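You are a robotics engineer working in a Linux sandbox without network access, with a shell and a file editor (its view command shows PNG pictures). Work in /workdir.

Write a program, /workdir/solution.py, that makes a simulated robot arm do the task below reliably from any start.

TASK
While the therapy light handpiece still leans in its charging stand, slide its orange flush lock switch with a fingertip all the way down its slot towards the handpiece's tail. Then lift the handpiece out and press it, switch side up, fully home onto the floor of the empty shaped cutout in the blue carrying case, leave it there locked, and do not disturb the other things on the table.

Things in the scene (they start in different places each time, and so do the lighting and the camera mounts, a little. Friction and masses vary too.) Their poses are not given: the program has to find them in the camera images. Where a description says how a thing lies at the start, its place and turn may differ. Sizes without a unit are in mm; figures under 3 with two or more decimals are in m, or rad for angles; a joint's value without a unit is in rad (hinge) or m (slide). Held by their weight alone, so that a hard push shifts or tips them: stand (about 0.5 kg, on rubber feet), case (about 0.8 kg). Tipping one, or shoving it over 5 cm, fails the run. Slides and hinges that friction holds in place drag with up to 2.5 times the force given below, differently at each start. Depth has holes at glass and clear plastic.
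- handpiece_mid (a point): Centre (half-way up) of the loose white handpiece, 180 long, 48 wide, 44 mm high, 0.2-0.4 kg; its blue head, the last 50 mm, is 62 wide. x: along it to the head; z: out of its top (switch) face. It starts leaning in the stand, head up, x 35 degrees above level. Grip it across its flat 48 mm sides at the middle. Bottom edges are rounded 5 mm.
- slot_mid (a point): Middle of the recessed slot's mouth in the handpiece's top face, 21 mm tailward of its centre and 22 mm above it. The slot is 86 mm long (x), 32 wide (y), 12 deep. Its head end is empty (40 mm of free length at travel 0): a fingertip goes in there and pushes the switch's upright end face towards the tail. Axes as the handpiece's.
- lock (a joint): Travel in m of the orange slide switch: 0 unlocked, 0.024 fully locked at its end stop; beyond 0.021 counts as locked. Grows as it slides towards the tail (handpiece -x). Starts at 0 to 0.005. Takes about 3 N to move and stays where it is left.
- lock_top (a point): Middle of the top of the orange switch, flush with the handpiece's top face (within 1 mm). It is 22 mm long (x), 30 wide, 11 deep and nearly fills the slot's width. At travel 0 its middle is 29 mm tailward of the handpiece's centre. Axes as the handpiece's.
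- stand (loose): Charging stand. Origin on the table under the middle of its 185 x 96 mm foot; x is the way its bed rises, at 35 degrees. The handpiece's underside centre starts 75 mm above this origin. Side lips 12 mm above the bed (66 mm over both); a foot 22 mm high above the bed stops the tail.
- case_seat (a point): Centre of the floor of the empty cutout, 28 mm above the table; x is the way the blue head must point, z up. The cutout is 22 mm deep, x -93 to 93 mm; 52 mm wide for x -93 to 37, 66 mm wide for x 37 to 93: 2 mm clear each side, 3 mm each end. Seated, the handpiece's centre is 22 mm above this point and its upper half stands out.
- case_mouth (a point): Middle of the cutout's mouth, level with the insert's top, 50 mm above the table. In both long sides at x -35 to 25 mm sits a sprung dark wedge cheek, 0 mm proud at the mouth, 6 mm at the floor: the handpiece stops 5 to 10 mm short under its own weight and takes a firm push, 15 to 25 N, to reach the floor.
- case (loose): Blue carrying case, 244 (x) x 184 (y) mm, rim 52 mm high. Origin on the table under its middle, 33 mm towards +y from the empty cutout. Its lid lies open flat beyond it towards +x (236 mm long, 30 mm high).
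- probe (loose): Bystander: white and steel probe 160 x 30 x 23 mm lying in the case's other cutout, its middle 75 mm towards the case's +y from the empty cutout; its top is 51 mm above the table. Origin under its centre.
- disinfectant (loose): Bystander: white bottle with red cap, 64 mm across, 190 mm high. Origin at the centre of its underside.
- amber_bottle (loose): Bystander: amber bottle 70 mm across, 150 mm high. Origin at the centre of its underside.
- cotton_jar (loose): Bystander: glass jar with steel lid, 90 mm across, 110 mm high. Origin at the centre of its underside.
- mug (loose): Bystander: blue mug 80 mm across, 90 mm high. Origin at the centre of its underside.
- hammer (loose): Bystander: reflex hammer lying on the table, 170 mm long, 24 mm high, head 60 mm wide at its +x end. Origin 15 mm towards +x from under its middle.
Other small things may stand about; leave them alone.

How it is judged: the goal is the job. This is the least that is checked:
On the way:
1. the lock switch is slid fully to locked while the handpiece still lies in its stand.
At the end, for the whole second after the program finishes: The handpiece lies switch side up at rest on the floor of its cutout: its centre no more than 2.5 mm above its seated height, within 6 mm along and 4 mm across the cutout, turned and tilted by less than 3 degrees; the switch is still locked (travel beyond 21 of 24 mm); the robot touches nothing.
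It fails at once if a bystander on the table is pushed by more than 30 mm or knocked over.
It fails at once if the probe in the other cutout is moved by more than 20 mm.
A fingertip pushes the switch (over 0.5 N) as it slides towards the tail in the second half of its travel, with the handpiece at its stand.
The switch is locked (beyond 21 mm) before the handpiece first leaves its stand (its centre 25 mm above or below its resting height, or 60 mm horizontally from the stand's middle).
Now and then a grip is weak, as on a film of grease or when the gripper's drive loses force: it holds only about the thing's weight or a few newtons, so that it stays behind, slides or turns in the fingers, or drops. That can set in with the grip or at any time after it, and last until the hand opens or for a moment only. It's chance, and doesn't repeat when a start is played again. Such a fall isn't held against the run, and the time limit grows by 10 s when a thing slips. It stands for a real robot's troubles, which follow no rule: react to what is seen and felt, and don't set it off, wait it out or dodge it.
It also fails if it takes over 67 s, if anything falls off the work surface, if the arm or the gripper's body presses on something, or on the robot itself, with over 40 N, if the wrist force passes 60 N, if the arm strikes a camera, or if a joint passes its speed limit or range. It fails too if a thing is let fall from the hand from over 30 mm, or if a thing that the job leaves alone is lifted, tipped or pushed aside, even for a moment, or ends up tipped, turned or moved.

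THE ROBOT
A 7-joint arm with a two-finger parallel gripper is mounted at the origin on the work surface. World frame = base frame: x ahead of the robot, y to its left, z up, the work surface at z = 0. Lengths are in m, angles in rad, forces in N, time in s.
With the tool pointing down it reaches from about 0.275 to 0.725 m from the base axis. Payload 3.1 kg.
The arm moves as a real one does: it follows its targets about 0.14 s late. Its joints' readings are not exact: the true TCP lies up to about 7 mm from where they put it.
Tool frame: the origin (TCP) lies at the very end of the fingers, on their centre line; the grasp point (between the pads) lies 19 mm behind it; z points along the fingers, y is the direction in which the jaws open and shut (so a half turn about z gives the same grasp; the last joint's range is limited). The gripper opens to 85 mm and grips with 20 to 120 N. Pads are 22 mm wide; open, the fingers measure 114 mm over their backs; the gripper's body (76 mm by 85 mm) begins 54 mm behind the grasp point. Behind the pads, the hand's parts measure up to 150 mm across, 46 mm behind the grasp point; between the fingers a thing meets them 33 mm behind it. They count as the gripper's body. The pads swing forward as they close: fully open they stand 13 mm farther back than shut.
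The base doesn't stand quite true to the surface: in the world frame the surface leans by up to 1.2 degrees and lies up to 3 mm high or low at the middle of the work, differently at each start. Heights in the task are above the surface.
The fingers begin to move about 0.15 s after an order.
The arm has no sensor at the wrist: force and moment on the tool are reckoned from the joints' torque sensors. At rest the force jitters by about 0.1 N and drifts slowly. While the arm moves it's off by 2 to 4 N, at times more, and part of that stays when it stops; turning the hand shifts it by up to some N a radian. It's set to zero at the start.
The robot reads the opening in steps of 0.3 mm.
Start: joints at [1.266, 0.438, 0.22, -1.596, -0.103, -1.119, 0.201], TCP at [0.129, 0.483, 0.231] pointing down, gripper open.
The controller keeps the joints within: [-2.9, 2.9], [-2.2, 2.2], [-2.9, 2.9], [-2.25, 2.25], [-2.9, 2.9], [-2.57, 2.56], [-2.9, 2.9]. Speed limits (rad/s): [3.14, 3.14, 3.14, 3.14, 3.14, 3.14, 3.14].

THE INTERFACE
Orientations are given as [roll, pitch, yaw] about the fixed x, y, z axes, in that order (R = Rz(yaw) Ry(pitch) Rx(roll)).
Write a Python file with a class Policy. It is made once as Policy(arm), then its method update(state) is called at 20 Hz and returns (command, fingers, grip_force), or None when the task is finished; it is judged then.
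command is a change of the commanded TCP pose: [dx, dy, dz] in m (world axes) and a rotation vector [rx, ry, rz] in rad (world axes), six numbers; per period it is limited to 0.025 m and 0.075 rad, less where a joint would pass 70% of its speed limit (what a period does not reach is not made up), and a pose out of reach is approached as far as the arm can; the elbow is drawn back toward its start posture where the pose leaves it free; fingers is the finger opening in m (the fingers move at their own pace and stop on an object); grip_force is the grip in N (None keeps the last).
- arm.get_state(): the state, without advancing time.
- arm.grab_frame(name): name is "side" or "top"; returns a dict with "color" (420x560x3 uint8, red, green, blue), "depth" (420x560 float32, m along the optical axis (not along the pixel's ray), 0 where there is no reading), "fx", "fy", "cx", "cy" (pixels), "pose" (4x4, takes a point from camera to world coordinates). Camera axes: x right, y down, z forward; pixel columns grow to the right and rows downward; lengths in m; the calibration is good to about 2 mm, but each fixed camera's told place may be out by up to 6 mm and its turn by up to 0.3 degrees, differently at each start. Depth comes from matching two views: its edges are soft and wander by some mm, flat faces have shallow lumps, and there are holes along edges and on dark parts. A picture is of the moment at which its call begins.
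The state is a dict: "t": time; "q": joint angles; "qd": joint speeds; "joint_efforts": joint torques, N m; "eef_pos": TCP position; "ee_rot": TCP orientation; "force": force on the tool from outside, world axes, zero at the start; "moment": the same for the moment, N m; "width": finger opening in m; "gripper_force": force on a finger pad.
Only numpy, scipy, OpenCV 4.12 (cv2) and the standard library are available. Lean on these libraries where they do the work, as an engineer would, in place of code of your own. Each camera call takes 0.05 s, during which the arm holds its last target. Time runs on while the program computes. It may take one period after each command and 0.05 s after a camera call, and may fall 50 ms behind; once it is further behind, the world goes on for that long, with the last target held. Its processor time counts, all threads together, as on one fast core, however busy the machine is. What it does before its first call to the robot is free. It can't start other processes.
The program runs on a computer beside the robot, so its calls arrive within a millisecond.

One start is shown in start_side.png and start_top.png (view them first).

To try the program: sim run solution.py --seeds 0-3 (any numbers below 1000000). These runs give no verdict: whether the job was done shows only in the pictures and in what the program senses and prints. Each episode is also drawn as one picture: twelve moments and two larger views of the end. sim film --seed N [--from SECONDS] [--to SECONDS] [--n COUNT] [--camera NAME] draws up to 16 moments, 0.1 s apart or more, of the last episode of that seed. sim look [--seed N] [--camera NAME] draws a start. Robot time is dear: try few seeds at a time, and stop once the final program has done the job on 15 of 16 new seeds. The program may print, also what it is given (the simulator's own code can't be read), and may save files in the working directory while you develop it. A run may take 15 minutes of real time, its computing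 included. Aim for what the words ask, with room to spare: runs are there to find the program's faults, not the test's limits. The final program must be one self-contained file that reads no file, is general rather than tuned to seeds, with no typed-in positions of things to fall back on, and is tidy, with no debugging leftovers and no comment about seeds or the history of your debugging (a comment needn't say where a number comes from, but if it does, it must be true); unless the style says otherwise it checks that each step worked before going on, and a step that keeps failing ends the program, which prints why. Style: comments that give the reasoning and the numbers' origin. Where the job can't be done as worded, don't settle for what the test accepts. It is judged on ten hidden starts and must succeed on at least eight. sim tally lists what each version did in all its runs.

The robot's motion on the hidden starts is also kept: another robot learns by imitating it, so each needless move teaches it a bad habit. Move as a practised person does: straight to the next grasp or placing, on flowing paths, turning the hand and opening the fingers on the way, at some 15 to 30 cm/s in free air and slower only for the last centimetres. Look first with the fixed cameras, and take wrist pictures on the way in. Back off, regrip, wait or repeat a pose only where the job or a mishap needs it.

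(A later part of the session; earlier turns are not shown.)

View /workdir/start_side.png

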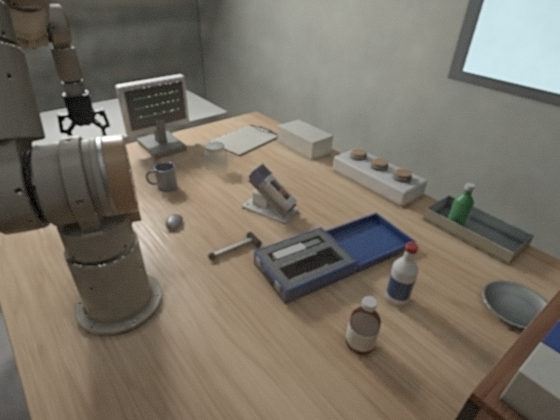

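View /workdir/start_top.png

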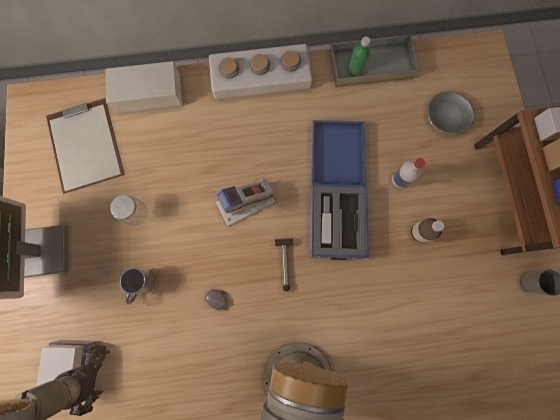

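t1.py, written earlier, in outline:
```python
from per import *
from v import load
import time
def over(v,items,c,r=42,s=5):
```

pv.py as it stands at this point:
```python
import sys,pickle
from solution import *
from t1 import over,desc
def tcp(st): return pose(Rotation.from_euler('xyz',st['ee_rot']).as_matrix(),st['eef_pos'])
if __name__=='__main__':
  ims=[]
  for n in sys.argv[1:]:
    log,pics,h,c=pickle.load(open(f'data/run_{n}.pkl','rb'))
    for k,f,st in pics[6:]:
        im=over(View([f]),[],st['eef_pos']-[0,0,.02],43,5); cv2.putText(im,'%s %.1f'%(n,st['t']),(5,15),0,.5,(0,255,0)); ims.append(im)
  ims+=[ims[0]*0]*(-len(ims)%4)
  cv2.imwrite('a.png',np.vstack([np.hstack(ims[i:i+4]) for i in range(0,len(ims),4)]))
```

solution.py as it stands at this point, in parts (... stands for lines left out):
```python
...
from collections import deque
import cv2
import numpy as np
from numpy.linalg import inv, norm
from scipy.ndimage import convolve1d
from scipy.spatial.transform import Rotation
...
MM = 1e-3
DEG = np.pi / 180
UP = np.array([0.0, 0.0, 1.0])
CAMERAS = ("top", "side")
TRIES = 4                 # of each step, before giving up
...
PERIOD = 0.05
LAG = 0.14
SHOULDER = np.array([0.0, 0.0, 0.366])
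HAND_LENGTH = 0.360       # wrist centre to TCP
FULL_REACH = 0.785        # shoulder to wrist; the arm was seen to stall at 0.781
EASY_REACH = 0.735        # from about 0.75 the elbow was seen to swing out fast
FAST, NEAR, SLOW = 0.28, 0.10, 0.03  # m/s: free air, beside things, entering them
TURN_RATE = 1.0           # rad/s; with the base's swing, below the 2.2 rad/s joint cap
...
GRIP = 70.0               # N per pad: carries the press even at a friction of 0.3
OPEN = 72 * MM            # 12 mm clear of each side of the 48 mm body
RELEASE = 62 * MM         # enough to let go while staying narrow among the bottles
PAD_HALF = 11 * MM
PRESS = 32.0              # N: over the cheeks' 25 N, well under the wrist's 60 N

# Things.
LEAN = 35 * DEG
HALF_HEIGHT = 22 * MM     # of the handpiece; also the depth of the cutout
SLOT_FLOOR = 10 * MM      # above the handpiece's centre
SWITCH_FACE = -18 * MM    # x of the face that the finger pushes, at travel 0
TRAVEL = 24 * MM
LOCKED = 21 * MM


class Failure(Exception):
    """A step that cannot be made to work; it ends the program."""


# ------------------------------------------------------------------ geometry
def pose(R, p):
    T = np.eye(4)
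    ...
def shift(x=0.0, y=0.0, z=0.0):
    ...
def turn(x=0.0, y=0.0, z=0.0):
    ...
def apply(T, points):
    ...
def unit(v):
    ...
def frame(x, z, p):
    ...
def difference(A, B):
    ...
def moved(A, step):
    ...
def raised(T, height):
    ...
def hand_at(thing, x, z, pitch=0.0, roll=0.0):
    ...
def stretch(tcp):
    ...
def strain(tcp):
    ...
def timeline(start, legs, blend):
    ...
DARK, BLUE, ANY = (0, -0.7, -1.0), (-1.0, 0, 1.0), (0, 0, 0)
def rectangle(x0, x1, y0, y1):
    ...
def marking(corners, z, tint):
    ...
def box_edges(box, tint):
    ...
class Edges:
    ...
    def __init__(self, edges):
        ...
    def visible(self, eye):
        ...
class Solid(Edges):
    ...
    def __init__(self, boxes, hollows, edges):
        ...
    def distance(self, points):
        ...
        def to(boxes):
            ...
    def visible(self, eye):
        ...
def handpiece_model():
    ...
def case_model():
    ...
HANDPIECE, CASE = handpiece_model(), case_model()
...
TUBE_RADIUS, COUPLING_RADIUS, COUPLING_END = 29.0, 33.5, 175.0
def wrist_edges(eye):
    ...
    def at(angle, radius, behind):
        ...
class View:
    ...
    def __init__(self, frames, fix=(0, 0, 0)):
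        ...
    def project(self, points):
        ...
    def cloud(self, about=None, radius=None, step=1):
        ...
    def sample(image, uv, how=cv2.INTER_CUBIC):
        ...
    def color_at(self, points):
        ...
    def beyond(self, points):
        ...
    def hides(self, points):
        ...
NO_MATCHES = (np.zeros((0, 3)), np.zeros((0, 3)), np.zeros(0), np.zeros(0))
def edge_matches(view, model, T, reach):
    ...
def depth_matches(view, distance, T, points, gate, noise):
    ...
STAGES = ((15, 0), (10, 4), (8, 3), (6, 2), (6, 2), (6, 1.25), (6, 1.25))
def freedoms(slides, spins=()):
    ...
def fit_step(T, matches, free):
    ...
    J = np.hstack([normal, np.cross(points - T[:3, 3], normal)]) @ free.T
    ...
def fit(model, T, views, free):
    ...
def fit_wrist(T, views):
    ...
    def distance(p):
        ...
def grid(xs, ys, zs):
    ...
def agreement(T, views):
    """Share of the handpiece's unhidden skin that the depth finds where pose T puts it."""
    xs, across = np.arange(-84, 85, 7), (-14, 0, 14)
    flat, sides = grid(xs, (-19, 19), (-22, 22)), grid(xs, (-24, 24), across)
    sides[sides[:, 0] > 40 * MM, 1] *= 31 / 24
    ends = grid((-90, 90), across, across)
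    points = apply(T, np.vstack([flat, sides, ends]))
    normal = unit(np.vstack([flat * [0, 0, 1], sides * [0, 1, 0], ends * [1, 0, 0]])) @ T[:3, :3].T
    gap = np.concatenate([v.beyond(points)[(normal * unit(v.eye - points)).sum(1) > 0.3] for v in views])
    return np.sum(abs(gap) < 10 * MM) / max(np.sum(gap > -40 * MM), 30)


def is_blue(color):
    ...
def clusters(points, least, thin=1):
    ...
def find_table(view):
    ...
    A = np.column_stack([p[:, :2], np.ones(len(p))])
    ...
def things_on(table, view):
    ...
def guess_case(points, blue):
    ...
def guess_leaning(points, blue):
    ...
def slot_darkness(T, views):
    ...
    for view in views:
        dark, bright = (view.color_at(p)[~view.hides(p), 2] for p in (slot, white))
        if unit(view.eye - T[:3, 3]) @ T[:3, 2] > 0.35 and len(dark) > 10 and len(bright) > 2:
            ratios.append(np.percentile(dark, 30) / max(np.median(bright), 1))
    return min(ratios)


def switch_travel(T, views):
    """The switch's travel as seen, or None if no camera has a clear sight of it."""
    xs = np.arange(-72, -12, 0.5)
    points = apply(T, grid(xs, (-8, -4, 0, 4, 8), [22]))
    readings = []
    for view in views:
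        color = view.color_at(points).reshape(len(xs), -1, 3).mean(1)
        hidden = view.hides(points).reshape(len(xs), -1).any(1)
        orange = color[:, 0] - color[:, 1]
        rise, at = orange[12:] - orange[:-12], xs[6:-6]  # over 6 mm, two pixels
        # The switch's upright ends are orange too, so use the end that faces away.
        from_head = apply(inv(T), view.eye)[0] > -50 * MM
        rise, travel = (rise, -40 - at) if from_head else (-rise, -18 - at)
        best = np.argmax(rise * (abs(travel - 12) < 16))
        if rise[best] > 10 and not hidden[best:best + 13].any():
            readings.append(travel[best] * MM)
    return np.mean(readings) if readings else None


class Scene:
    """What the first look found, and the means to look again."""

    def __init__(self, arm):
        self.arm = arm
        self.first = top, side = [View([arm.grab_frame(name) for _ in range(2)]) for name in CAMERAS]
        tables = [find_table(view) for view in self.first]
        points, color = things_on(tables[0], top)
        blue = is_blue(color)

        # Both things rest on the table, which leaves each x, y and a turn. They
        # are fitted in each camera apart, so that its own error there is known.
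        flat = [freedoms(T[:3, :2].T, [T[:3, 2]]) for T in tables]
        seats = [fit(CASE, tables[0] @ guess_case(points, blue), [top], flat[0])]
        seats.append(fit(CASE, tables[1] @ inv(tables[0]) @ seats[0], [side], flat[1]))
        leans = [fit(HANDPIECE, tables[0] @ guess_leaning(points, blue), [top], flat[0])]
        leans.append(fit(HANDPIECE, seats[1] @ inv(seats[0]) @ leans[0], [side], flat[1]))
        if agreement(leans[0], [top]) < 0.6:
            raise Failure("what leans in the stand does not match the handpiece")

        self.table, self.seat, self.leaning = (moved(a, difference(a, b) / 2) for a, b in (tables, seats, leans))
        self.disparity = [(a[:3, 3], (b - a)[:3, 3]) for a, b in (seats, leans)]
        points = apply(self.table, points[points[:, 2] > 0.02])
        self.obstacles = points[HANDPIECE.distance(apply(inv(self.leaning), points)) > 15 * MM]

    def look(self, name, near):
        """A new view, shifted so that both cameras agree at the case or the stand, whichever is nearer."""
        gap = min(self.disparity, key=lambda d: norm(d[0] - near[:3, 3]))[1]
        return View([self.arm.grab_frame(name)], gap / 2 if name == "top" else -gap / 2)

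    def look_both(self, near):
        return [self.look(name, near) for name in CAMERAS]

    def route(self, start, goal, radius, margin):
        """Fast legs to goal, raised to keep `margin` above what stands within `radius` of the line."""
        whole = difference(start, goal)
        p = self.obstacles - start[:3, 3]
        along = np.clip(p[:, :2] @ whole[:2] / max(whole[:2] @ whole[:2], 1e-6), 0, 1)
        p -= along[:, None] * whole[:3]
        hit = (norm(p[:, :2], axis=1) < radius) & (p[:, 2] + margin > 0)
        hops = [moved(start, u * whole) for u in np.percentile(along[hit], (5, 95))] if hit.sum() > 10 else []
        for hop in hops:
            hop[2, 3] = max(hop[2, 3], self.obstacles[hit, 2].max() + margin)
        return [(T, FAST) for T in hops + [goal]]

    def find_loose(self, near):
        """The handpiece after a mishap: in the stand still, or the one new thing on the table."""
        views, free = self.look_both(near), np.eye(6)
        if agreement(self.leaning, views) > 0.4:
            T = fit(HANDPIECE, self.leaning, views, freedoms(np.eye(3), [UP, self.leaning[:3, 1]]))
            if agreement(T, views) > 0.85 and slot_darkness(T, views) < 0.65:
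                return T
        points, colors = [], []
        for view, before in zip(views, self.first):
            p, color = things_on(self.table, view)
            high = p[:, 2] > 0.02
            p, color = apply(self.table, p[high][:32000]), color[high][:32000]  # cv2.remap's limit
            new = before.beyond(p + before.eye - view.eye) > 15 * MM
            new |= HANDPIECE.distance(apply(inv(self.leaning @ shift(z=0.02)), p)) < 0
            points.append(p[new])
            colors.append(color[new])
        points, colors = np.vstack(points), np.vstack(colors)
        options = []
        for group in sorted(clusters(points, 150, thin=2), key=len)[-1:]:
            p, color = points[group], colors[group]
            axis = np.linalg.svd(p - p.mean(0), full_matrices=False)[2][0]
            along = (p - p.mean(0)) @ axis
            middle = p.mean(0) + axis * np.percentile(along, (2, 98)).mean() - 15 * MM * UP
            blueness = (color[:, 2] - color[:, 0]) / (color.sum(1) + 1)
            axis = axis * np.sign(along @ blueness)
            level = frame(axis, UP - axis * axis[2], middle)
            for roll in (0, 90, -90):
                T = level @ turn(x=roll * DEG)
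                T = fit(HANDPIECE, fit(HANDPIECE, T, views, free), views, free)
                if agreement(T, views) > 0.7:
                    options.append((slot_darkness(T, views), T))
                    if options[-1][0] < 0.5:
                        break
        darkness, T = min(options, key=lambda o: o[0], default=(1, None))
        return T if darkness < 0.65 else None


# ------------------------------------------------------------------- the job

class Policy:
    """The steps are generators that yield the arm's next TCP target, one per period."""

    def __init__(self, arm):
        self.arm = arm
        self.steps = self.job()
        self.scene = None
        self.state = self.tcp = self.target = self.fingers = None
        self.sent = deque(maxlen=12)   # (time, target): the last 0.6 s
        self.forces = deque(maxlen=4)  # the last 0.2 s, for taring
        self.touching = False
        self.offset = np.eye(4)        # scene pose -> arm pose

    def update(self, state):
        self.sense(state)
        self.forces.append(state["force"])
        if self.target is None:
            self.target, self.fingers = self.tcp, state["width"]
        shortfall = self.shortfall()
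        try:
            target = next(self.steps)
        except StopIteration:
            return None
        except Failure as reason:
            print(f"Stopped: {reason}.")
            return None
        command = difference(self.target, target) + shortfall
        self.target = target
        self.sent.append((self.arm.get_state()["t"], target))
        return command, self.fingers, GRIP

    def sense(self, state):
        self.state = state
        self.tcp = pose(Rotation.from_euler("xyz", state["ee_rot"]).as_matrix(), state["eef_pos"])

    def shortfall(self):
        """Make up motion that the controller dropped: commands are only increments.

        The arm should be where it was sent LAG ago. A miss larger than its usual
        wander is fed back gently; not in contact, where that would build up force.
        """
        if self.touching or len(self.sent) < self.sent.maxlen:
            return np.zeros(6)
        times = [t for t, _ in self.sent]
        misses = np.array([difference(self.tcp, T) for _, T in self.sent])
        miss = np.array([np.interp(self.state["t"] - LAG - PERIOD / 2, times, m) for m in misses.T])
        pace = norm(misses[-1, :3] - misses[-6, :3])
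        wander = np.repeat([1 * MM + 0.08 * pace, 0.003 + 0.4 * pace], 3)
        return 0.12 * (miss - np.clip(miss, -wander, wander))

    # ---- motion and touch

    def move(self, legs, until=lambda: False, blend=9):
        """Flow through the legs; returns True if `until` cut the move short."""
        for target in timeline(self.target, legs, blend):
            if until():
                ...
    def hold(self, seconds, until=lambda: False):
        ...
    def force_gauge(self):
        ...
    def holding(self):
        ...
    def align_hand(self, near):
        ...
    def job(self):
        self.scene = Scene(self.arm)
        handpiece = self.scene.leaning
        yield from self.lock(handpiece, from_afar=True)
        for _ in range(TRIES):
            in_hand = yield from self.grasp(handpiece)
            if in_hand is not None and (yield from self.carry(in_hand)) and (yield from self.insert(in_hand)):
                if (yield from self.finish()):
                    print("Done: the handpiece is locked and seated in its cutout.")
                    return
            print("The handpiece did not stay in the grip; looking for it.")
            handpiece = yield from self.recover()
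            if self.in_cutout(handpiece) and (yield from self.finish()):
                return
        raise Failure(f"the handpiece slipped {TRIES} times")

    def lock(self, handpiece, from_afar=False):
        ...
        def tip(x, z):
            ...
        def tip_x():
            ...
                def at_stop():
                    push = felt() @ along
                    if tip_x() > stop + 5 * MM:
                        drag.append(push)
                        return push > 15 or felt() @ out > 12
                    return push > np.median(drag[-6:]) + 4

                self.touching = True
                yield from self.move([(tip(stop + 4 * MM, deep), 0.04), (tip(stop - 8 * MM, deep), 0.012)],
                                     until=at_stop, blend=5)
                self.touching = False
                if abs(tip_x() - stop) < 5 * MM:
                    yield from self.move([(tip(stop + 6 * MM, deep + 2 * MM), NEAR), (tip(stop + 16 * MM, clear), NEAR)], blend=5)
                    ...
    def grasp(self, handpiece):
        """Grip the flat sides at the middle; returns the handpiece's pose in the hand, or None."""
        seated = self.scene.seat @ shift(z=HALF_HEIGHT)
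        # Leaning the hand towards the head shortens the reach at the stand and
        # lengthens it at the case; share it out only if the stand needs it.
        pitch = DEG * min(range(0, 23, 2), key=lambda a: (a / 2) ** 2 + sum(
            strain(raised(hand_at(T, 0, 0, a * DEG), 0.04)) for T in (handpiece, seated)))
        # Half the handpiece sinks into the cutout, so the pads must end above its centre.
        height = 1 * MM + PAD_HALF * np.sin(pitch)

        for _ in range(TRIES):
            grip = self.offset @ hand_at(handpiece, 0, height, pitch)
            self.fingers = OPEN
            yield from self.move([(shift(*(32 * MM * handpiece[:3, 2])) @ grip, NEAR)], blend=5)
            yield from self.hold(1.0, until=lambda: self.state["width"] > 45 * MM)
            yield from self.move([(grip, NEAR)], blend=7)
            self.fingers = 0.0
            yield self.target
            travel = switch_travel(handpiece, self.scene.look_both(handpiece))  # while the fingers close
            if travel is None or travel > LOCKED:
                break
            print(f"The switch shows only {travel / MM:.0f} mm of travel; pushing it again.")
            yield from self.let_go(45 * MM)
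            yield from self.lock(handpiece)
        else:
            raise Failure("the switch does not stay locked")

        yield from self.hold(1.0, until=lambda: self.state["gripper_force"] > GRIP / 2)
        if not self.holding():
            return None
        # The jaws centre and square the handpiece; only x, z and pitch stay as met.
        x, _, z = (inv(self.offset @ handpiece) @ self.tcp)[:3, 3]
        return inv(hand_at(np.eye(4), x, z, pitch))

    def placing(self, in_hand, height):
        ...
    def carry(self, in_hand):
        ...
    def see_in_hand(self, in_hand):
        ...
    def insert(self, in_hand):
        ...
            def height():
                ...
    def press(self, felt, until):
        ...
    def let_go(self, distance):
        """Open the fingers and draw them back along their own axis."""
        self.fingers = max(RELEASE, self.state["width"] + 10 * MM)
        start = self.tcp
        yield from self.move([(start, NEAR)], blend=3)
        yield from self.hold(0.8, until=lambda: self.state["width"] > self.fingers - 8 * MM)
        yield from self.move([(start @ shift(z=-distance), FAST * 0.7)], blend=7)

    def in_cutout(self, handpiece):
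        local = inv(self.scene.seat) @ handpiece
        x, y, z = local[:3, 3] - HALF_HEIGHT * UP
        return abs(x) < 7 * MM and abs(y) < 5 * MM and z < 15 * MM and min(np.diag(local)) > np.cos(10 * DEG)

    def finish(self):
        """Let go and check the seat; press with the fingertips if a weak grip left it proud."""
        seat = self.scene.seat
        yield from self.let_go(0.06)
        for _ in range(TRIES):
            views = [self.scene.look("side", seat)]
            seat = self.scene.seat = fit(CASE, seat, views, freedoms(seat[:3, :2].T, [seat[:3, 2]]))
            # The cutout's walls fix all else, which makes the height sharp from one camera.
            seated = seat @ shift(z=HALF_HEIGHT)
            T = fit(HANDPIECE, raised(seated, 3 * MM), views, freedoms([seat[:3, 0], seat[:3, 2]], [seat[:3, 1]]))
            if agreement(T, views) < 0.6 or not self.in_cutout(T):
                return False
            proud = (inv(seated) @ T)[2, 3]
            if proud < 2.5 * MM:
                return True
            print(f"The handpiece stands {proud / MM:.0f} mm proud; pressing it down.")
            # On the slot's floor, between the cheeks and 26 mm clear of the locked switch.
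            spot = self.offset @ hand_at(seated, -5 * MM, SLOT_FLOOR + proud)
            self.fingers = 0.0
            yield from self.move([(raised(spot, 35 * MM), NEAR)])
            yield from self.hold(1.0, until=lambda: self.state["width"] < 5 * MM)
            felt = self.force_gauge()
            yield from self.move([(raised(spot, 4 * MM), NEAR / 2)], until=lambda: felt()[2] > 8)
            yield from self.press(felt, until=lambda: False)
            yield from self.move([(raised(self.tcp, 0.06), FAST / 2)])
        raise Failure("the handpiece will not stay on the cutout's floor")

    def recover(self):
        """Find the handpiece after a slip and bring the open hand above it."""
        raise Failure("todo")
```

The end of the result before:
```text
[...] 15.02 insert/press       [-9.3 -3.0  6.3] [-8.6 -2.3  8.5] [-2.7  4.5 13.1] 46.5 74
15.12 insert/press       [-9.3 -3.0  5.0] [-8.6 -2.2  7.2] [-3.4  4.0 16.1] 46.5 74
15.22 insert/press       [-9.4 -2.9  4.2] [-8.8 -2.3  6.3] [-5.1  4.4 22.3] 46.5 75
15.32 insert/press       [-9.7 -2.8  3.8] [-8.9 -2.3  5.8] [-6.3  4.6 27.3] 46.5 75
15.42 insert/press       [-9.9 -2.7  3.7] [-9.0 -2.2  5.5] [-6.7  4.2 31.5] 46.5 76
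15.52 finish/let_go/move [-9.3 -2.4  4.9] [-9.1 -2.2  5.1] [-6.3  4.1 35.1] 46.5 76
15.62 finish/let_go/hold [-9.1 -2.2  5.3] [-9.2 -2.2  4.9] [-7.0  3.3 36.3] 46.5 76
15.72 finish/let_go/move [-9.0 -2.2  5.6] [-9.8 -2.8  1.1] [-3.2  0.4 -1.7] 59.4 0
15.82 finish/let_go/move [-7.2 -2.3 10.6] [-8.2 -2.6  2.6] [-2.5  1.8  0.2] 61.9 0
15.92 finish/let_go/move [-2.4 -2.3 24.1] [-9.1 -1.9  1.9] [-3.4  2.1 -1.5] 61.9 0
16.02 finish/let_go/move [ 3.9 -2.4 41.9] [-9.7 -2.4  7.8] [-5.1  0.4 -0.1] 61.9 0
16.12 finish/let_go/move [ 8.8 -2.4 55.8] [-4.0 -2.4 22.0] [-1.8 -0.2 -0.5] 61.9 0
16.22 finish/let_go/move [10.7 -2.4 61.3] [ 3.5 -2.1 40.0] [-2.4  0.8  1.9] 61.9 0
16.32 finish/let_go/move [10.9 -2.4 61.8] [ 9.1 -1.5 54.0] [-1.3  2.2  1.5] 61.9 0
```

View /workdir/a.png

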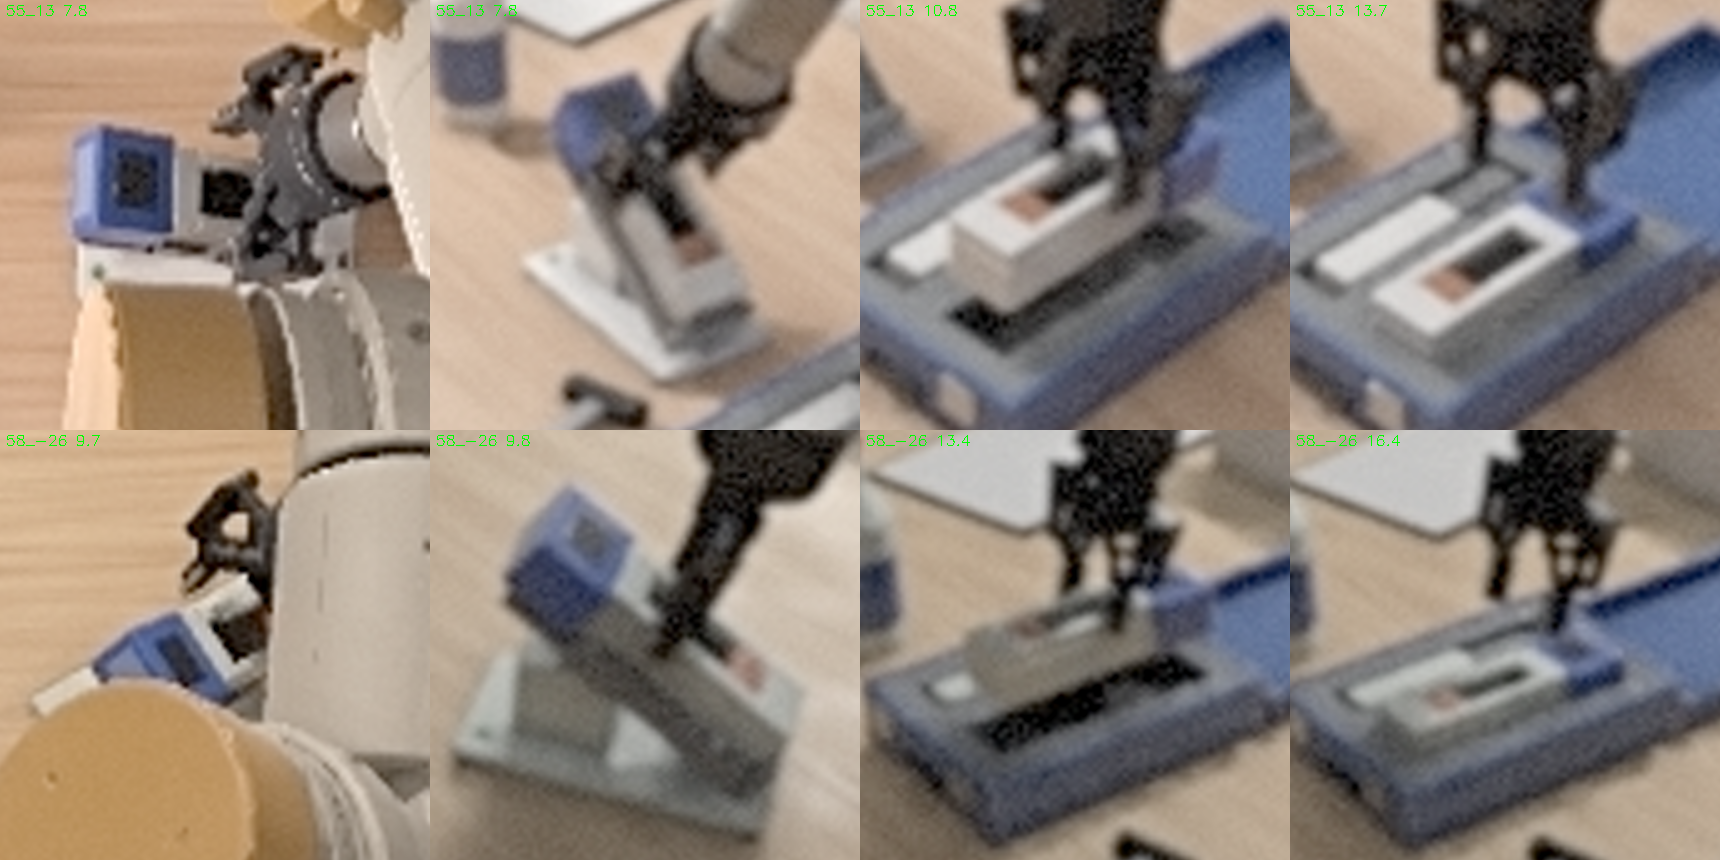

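```bash
cd /workdir; cat > rp.py <<'E'
import sys,pickle
from solution import *
import solution
from t1 import over,desc
from pv import tcp
class A:
    def __init__(s,p): s.p=list(p); s.i=0
    def grab_frame(s,n): k,f,st=s.p[s.i]; s.i+=1; assert k==n; return f
    def get_state(s): return s.p[s.i][2]
def load(n):
    log,pics,h,c=pickle.load(open(f'data/run_{n}.pkl','rb')); a=A(pics); return log,pics,a,Scene(a)
if __name__=='__main__':
  ims=[]
  for n in sys.argv[1:]:
    log,pics,a,S=load(n)
    a.i=6; vs=S.look_both(S.leaning)
    xs=np.arange(-72,-12,2); P=apply(S.leaning,grid(xs,[0],[22])); c=vs[1].color_at(P); print((c[:,0]-c[:,1]).round(),(vs[1].beyond(P)*1000).round())
    v=S.look('side',S.seat); v2=S.look('side',S.seat)
    for w,T in((v,raised(S.seat,.075)),(v2,raised(S.seat,.025))):
        T1=fit(HANDPIECE,T,[w],freedoms(np.eye(3))); T2=fit(HANDPIECE,T1,[w],freedoms(np.eye(3),[T[:3,1]]))
        C=fit(CASE,S.seat,[w],freedoms(np.eye(3)[:2],[UP]))
        print(desc(inv(S.seat)@T1),desc(inv(S.seat)@T2),agreement(T1,[w]),agreement(T2,[w]),desc(inv(S.seat)@C))
        ims+=[over(w,[],T[:3,3],36,6),over(w,[(HANDPIECE,T1),(CASE,C)],T[:3,3],36,6)]
        p=w.cloud(T[:3,3],.15)[0]; d=HANDPIECE.distance(apply(inv(T1),p)); uv=np.round(w.project(p)[0]).astype(int)
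        w.color[uv[:,1],uv[:,0]]=cv2.applyColorMap(np.clip(128+d*1000*12.8,0,255).astype(np.uint8)[:,None],cv2.COLORMAP_JET)[:,0,::-1]
        ims.append(over(w,[],T[:3,3],36,6))
  cv2.imwrite('a.png',np.vstack([np.hstack(ims[i:i+3]) for i in range(0,len(ims),3)]))
E
python3 rp.py 55_13 58_-26
```

View /workdir/a.png

```text
[ 4.  5.  7. 10. 12. 14. 17. 19. 21. 22. 23. 23. 22. 21. 19. 17. 14. 12.  9.  7.  5.  4.  3.  3.  2.  1.  1.  2.  2.  2.] [ 3.  1.  0. -0.  1.  6.  6. -1. -4. -5. -5. -0. -1. -1. -1.  8.  8. 16. 13. 13. 13. 14. 16. 15. 14. 15. 14. 14. 14. 17.]
[ 1.1 -0.4 75.5  0.   0.   0. ] [ 2.3 -0.3 77.9  0.  -3.   0. ] 0.6902654867256637 0.6944444444444444 [ 0.2  0.4 -0.  -0.   0.   0.3]
[-2.4 -1.1 22.7  0.   0.   0. ] [-2.5 -1.3 23.  -0.   0.2  0. ] 0.6692307692307692 0.6615384615384615 [-0.1 -3.7  0.1 -0.   0.   0.8]
[-1.  0.  2.  5.  8. 12. 16. 19. 21. 23. 25. 26. 26. 25. 23. 22. 19. 16. 12. 10.  6.  3.  2.  1.  1.  0.  0.  1.  1.  1.] [-1. -0.  3.  3.  3.  3.  1.  2. -3.  4. -8. -0.  0.  1.  1.  7.  8. 17. 14. 12. 14. 14. 18. 16. 16. -5. -5. nan nan nan]
[ 7.9  7.1 74.  -0.   0.  -0. ] [ 8.   6.8 75.1  0.  -1.6 -0. ] 0.7310924369747899 0.7166666666666667 [-1.4  0.7 -0.  -0.   0.   0.4]
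[ 0.2  0.8 25.6 -0.   0.  -0. ] [ 0.8  1.  25.5 -0.   0.  -0. ] 0.5190839694656488 0.5461538461538461 [-0.4 -0.5 -0.  -0.   0.   0.9]
```

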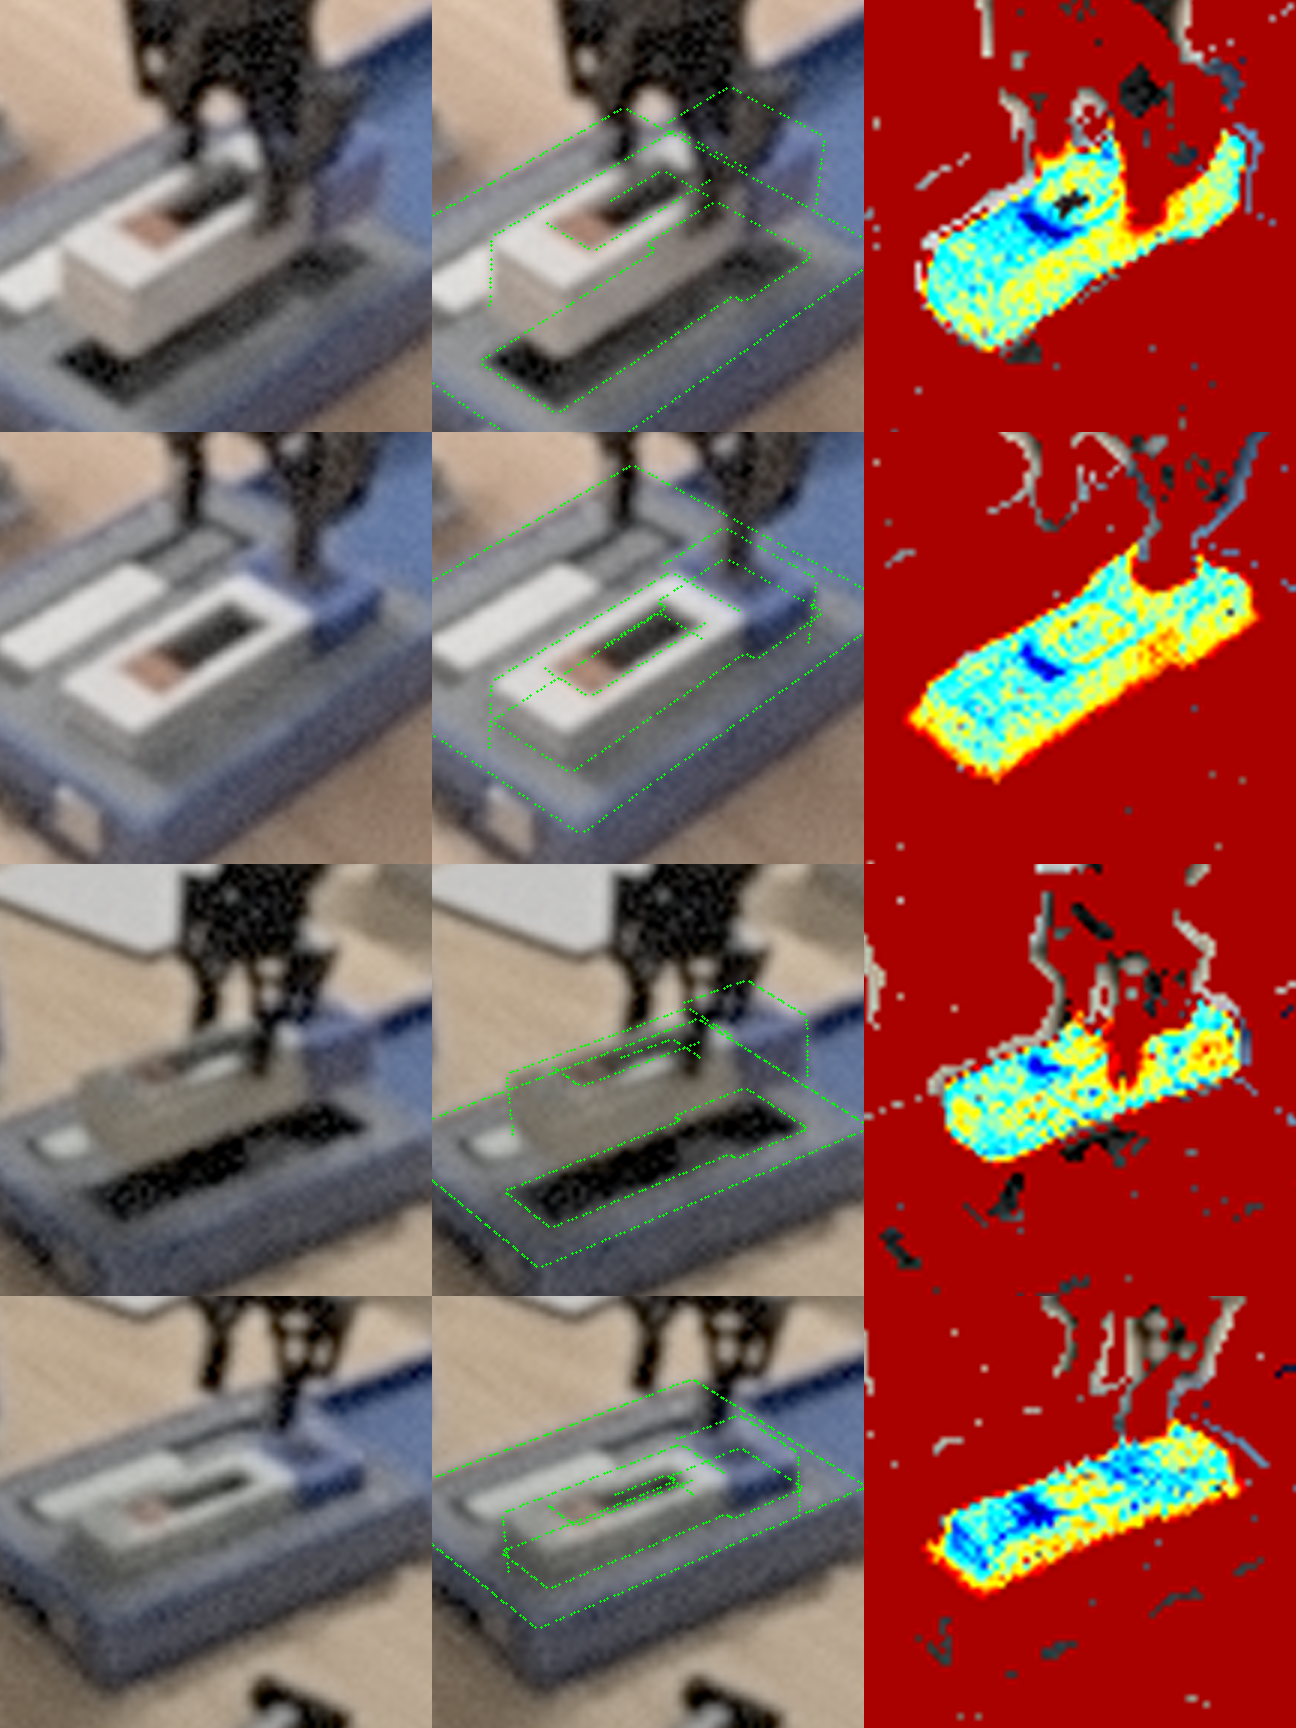

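```bash
cd /workdir; cat > ed.py <<'E'
s=open('solution.py').read()
def rep(a,b):
    global s
    assert s.count(a)==1,(s.count(a),a); s=s.replace(a,b)
def span(a,b,new):
    global s
    i=s.index(a); j=s.index(b,i) if b else len(s); s=s[:i]+new+s[j:]
def save():
    open('solution.py','w').write(s); open('dev.py','w').write(s+open('dev_tail.py').read())
E
cat >> dev_tail.py <<'E'
_pr=standing_proud
def standing_proud(*a):
    r=_pr(*a); print('proud',r); return r
E
python3 - <<'E'
from ed import *
rep("    return np.sum(abs(gap) < 10 * MM) / max(np.sum(gap > -40 * MM), 30)","    return np.sum(abs(gap) < 10 * MM) / max(np.sum(gap > -10 * MM), 50)  # 50: about a third of one view's")
span("def switch_travel","class Scene",'''def switch_travel(T, views):
    """The switch's travel from the centroid of its colour, or None if no camera sees it."""
    xs = np.arange(-72, -12, 1.0)
    points = apply(T, grid(xs, (-6, 0, 6), [22]))
    readings = []
    for view in views:
        color = view.color_at(points).reshape(len(xs), -1, 3).mean(1)
        orange = color[:, 0] - color[:, 1]
        if np.ptp(orange) > 10 and not view.hides(points).any():
            middle = np.average(xs, weights=np.maximum(orange - (orange.max() + orange.min()) / 2, 0))
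            # From the head's side the switch's 11 mm deep end face shows as well.
            sight = apply(inv(T), view.eye)
            readings.append((-29 - middle + 5.5 * max(sight[0] / sight[2], 0)) * MM)
    return np.mean(readings) if readings else None


def standing_proud(seat, view):
    """How far the handpiece lies above its seated height, or None if it is not in the cutout.

    Its top is compared with the insert's top round it, so the depth's slow errors cancel.
    """
    x, y, z = apply(inv(seat), view.cloud(seat[:3, 3], 0.16)[0]).T / MM
    top = (abs(y) < 18) & (((x > -84) & (x < -48)) | ((x > 28) & (x < 84))) & (z > 36) & (z < 62)
    insert = (abs(x) < 112) & (y > -52) & (y < 30) & ((y < -40) | (abs(x) > 101)) & (abs(z - 22) < 8)
    if min(top.sum(), insert.sum()) < 25:
        return None
    return (np.median(z[top]) - np.median(z[insert])) * MM - HALF_HEIGHT


''')
rep("LOCKED = 21 * MM\n","LOOKS_LOCKED = 18 * MM    # the colour is smeared: sight is a coarse check, the felt stop the fine one\n")
rep("travel > LOCKED","travel > LOOKS_LOCKED")
span("        pace = norm","    # ---- motion",'''        pace = misses[-1, :3] - misses[-6, :3]
        # The lag itself varies, so a miss along the path says little.
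        miss[:3] -= pace * np.clip(miss[:3] @ pace / max(pace @ pace, 1e-12), -0.3, 0.3)
        wander = np.repeat([0.04 * norm(pace), 0.001 + 0.4 * norm(pace)], 3)
        return 0.12 * (miss - np.clip(miss, -wander, wander))

''')
rep("""                self.touching = False
                if abs(tip_x() - stop) < 5 * MM:
                    yield from self.move([(tip(stop + 6 * MM, deep + 2 * MM), NEAR), (tip(stop + 16 * MM, clear), NEAR)], blend=5)
""","""                reached = abs(tip_x() - stop) < 5 * MM
                yield shift(*(2 * MM * along)) @ self.tcp  # take back the target's lead at once
                self.touching = False
                if reached:
                    yield from self.move([(tip(stop + 18 * MM, clear), NEAR)], blend=3)
""")
span("        start = self.tcp\n","    def in_cutout",'''        # The arm needs about 0.3 s to unload and reverse; by then the fingers are open.
        yield self.tcp
        yield from self.move([(self.target @ shift(z=-distance), FAST * 0.7)])

''')
span("            views = [self.scene.look(\"side\", seat)]","            if proud < 2.5",'''            view = self.scene.look("side", seat)
            proud = standing_proud(seat, view)
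            if proud is None or agreement(raised(seated, proud), [view]) < 0.7:
                return False
''')
rep("""        seat = self.scene.seat
        yield from self.let_go""","""        seat = self.scene.seat
        seated = seat @ shift(z=HALF_HEIGHT)
        yield from self.let_go""")
rep("""        views, free = self.look_both(near), np.eye(6)
        if agreement(self.leaning, views) > 0.4:
            T = fit(HANDPIECE, self.leaning, views, freedoms(np.eye(3), [UP, self.leaning[:3, 1]]))
            if agreement(T, views) > 0.85 and slot_darkness(T, views) < 0.65:
                return T
""","""        views, free = self.look_both(near), np.eye(6)
""")
rep('''    def find_loose(self, near):
        """The handpiece after a mishap: in the stand still, or the one new thing on the table."""''','''    def find_unmoved(self, last):
        """The handpiece if it stayed about where it last lay, or None."""
        views = self.look_both(last)
        if agreement(last, views) < 0.4:
            return None
        T = fit(HANDPIECE, last, views, freedoms(np.eye(3), [UP]))
        return T if agreement(T, views) > 0.85 and slot_darkness(T, views) < 0.65 else None

    def find_loose(self, near):
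        """The handpiece after a fall, as the one new thing on the table, or None."""''')
span("    def recover",None,'''    def recover(self, last):
        """Find the handpiece after a slip and bring the open hand above it; returns its pose."""
        yield from self.let_go(0.02)
        self.fingers = OPEN
        handpiece = self.scene.find_unmoved(last)
        # If it fell, lift the hand out of the picture; if that is not enough, swing the arm aside.
        x, y, _ = self.tcp[:3, 3]
        above = hand_at(turn(z=np.arctan2(y, x)), min(np.hypot(x, y), 0.55), 0.26)
        for aside in (above, turn(z=0.6) @ above):
            if handpiece is None:
                yield from self.move([(aside, FAST)])
                handpiece = self.scene.find_loose(above)
        if handpiece is None or handpiece[2, 2] < np.cos(50 * DEG):
            raise Failure("the fallen handpiece is not to be seen lying switch side up")
        hover = self.offset @ hand_at(handpiece, 0, 0.06, self.grip_pitch(handpiece))
        far = norm((hover - self.target)[:2, 3]) > 0.08
        yield from self.move((self.scene.route(self.target, raised(hover, 0.06), 0.09, 0.04) if far else [])
                             + [(hover, FAST * 0.7)])
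        self.align_hand(handpiece)
        return handpiece
''')
rep("self.recover()","self.recover(handpiece)")
span("    def grasp","        # Half the handpiece sinks",'''    def grip_pitch(self, handpiece):
        """Leaning the hand towards the head shortens the reach at the stand and
        lengthens it at the case; lean only as far as the stand needs it."""
        seated = self.scene.seat @ shift(z=HALF_HEIGHT)
        return DEG * min(range(0, 23, 2), key=lambda a: (a / 2) ** 2 + sum(
            strain(raised(hand_at(T, 0, 0, a * DEG), 0.04)) for T in (handpiece, seated)))

    def grasp(self, handpiece):
        """Grip the flat sides at the middle; returns the handpiece's pose in the hand, or None."""
        pitch = self.grip_pitch(handpiece)
''')
save()
E
sim run dev.py --seeds 2-7
```

```text
seed 2: ran (15.17 s, 0.07 s of it while the program computed)
  peaks (forces smoothed over 0.04 s; joint_speed as a share of its limit): {'wrist_N': 51.93, 'joint_speed': 0.43}
  printed:
    t 3.4 offset [-10.4, -2.7, 0.7]
    travel [None, np.float64(0.02203278979918096)]
    t 10.7 inhand [-0.3, -0.0, 1.6, -180.0, 0.0, 0.0] [-1.0, -1.7, 1.4, -0.0, 0.0, -0.0]
    proud -0.0010263912620552783
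    Done: the handpiece is locked and seated in its cutout.
    log 60_13 [595.5, 126.8, 94.7, -0.2, -35.9, 72.3] [512.7, -297.5, 22.7, 0.9, -0.2, -11.2]
seed 3: ran (17.16 s, 0.06 s of it while the program computed)
  peaks (forces smoothed over 0.04 s; joint_speed as a share of its limit): {'wrist_N': 44.38, 'joint_speed': 0.52}
  printed:
    t 5.1 offset [-0.7, 2.9, -2.4]
    travel [None, np.float64(0.02081147312923569)]
    t 13.0 inhand [-0.1, -0.0, 1.7, 180.0, 12.0, 0.0] [10.2, 4.3, -1.2, -0.0, -0.5, 0.0]
    proud -0.0008480649038636705
    Done: the handpiece is locked and seated in its cutout.
    log 58_-26 [580.8, -259.3, 91.0, -1.4, -34.7, 108.7] [499.3, 130.2, 25.0, 0.3, -1.2, -8.7]
seed 4: ran (19.46 s, 0.06 s of it while the program computed)
  peaks (forces smoothed over 0.04 s; joint_speed as a share of its limit): {'wrist_N': 55.9, 'joint_speed': 0.39}
  printed:
    t 3.3 offset [1.1, 5.8, 0.6]
    The fingertips missed the switch; trying again.
    t 5.1 offset [3.7, 10.9, -2.4]
    The fingertips missed the switch; trying again.
    t 6.8 offset [2.7, 8.5, -0.9]
    The fingertips missed the switch; trying again.
    t 8.5 offset [0.6, 5.6, 1.2]
    travel [None, np.float64(0.018140094752698246)]
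    t 15.3 inhand [-0.5, -0.0, 1.8, -180.0, 0.0, 0.0] [3.6, 4.7, 2.3, -0.0, 0.0, 0.0]
    proud -0.0017908627974613789
    Done: the handpiece is locked and seated in its cutout.
    log 60_15 [598.2, 149.9, 88.7, 0.7, -34.5, 57.0] [506.8, -120.1, 25.3, -0.2, 0.7, -8.2]
seed 5: ran (16.05 s, 0.05 s of it while the program computed)
  peaks (forces smoothed over 0.04 s; joint_speed as a share of its limit): {'wrist_N': 50.9, 'joint_speed': 0.61}
  printed:
    t 4.5 offset [2.6, 3.8, -1.8]
    travel [None, np.float64(0.023562814079763548)]
    t 11.8 inhand [-0.5, -0.0, 0.5, -180.0, 0.0, 0.0] [5.3, 3.6, 2.3, -0.0, 0.0, -0.0]
    proud -0.0006593231589898975
    Done: the handpiece is locked and seated in its cutout.
    log 52_-21 [521.6, -212.5, 90.7, 0.5, -36.1, 70.3] [528.1, 135.6, 32.6, 1.1, 0.2, -11.7]
seed 6: ran (22.5 s)
  peaks (forces smoothed over 0.04 s; joint_speed as a share of its limit): {'wrist_N': 35.13, 'joint_speed': 0.4}
  printed:
    t 4.2 offset [-0.1, 3.0, -3.5]
    travel [None, np.float64(0.022033255777019697)]
    t 11.7 inhand [0.4, -0.0, 2.1, 180.0, 12.0, 0.0] [1.4, 1.0, 0.5, 0.0, -0.8, -0.0]
    The handpiece caught on the cutout's rim; lining it up again.
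    t 13.3 inhand [1.7, -1.0, 1.4, 180.0, 12.8, 0.0] [1.2, 0.5, 0.1, -0.0, 0.0, -0.0]
    proud 0.00036273909577150265
    The handpiece did not stay in the grip; looking for it.
    t 20.3 offset [1.7, 3.5, -7.7]
    in_cutout [-1.8, -1.4, 0.5, 0.1, -0.2, 0.2] case moved [-0.0, 0.0, 0.0, -0.0, 0.0, 0.0]
    proud -0.00012256101005579667
    log 69_13 [690.6, 130.9, 96.1, 0.8, -35.3, 108.2] [577.2, -336.4, 31.8, 0.2, 0.7, 12.4]
seed 7: ran (15.5 s)
  peaks (forces smoothed over 0.04 s; joint_speed as a share of its limit): {'wrist_N': 33.08, 'joint_speed': 0.58}
  printed:
    t 4.2 offset [0.6, 1.0, -2.8]
    travel [None, np.float64(0.023195411174198485)]
    t 11.2 inhand [-0.5, -0.0, 0.8, -180.0, 0.0, 0.0] [5.8, 4.2, 3.9, -0.0, -2.1, -0.0]
    proud 0.00024155820665610825
    Done: the handpiece is locked and seated in its cutout.
    log 52_-21 [515.1, -213.4, 92.4, -0.1, -36.1, 59.7] [549.5, 212.8, 34.7, 0.8, -0.7, 8.1]
seed 2 drawn, picture: /workdir/pics/film_22_2.png
seed 3 drawn, picture: /workdir/pics/film_22_3.png
seed 4 drawn, picture: /workdir/pics/film_22_4.png
seed 5 drawn, picture: /workdir/pics/film_22_5.png
seed 6 drawn, picture: /workdir/pics/film_22_6.png
seed 7 drawn, picture: /workdir/pics/film_22_7.png
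6 run
```

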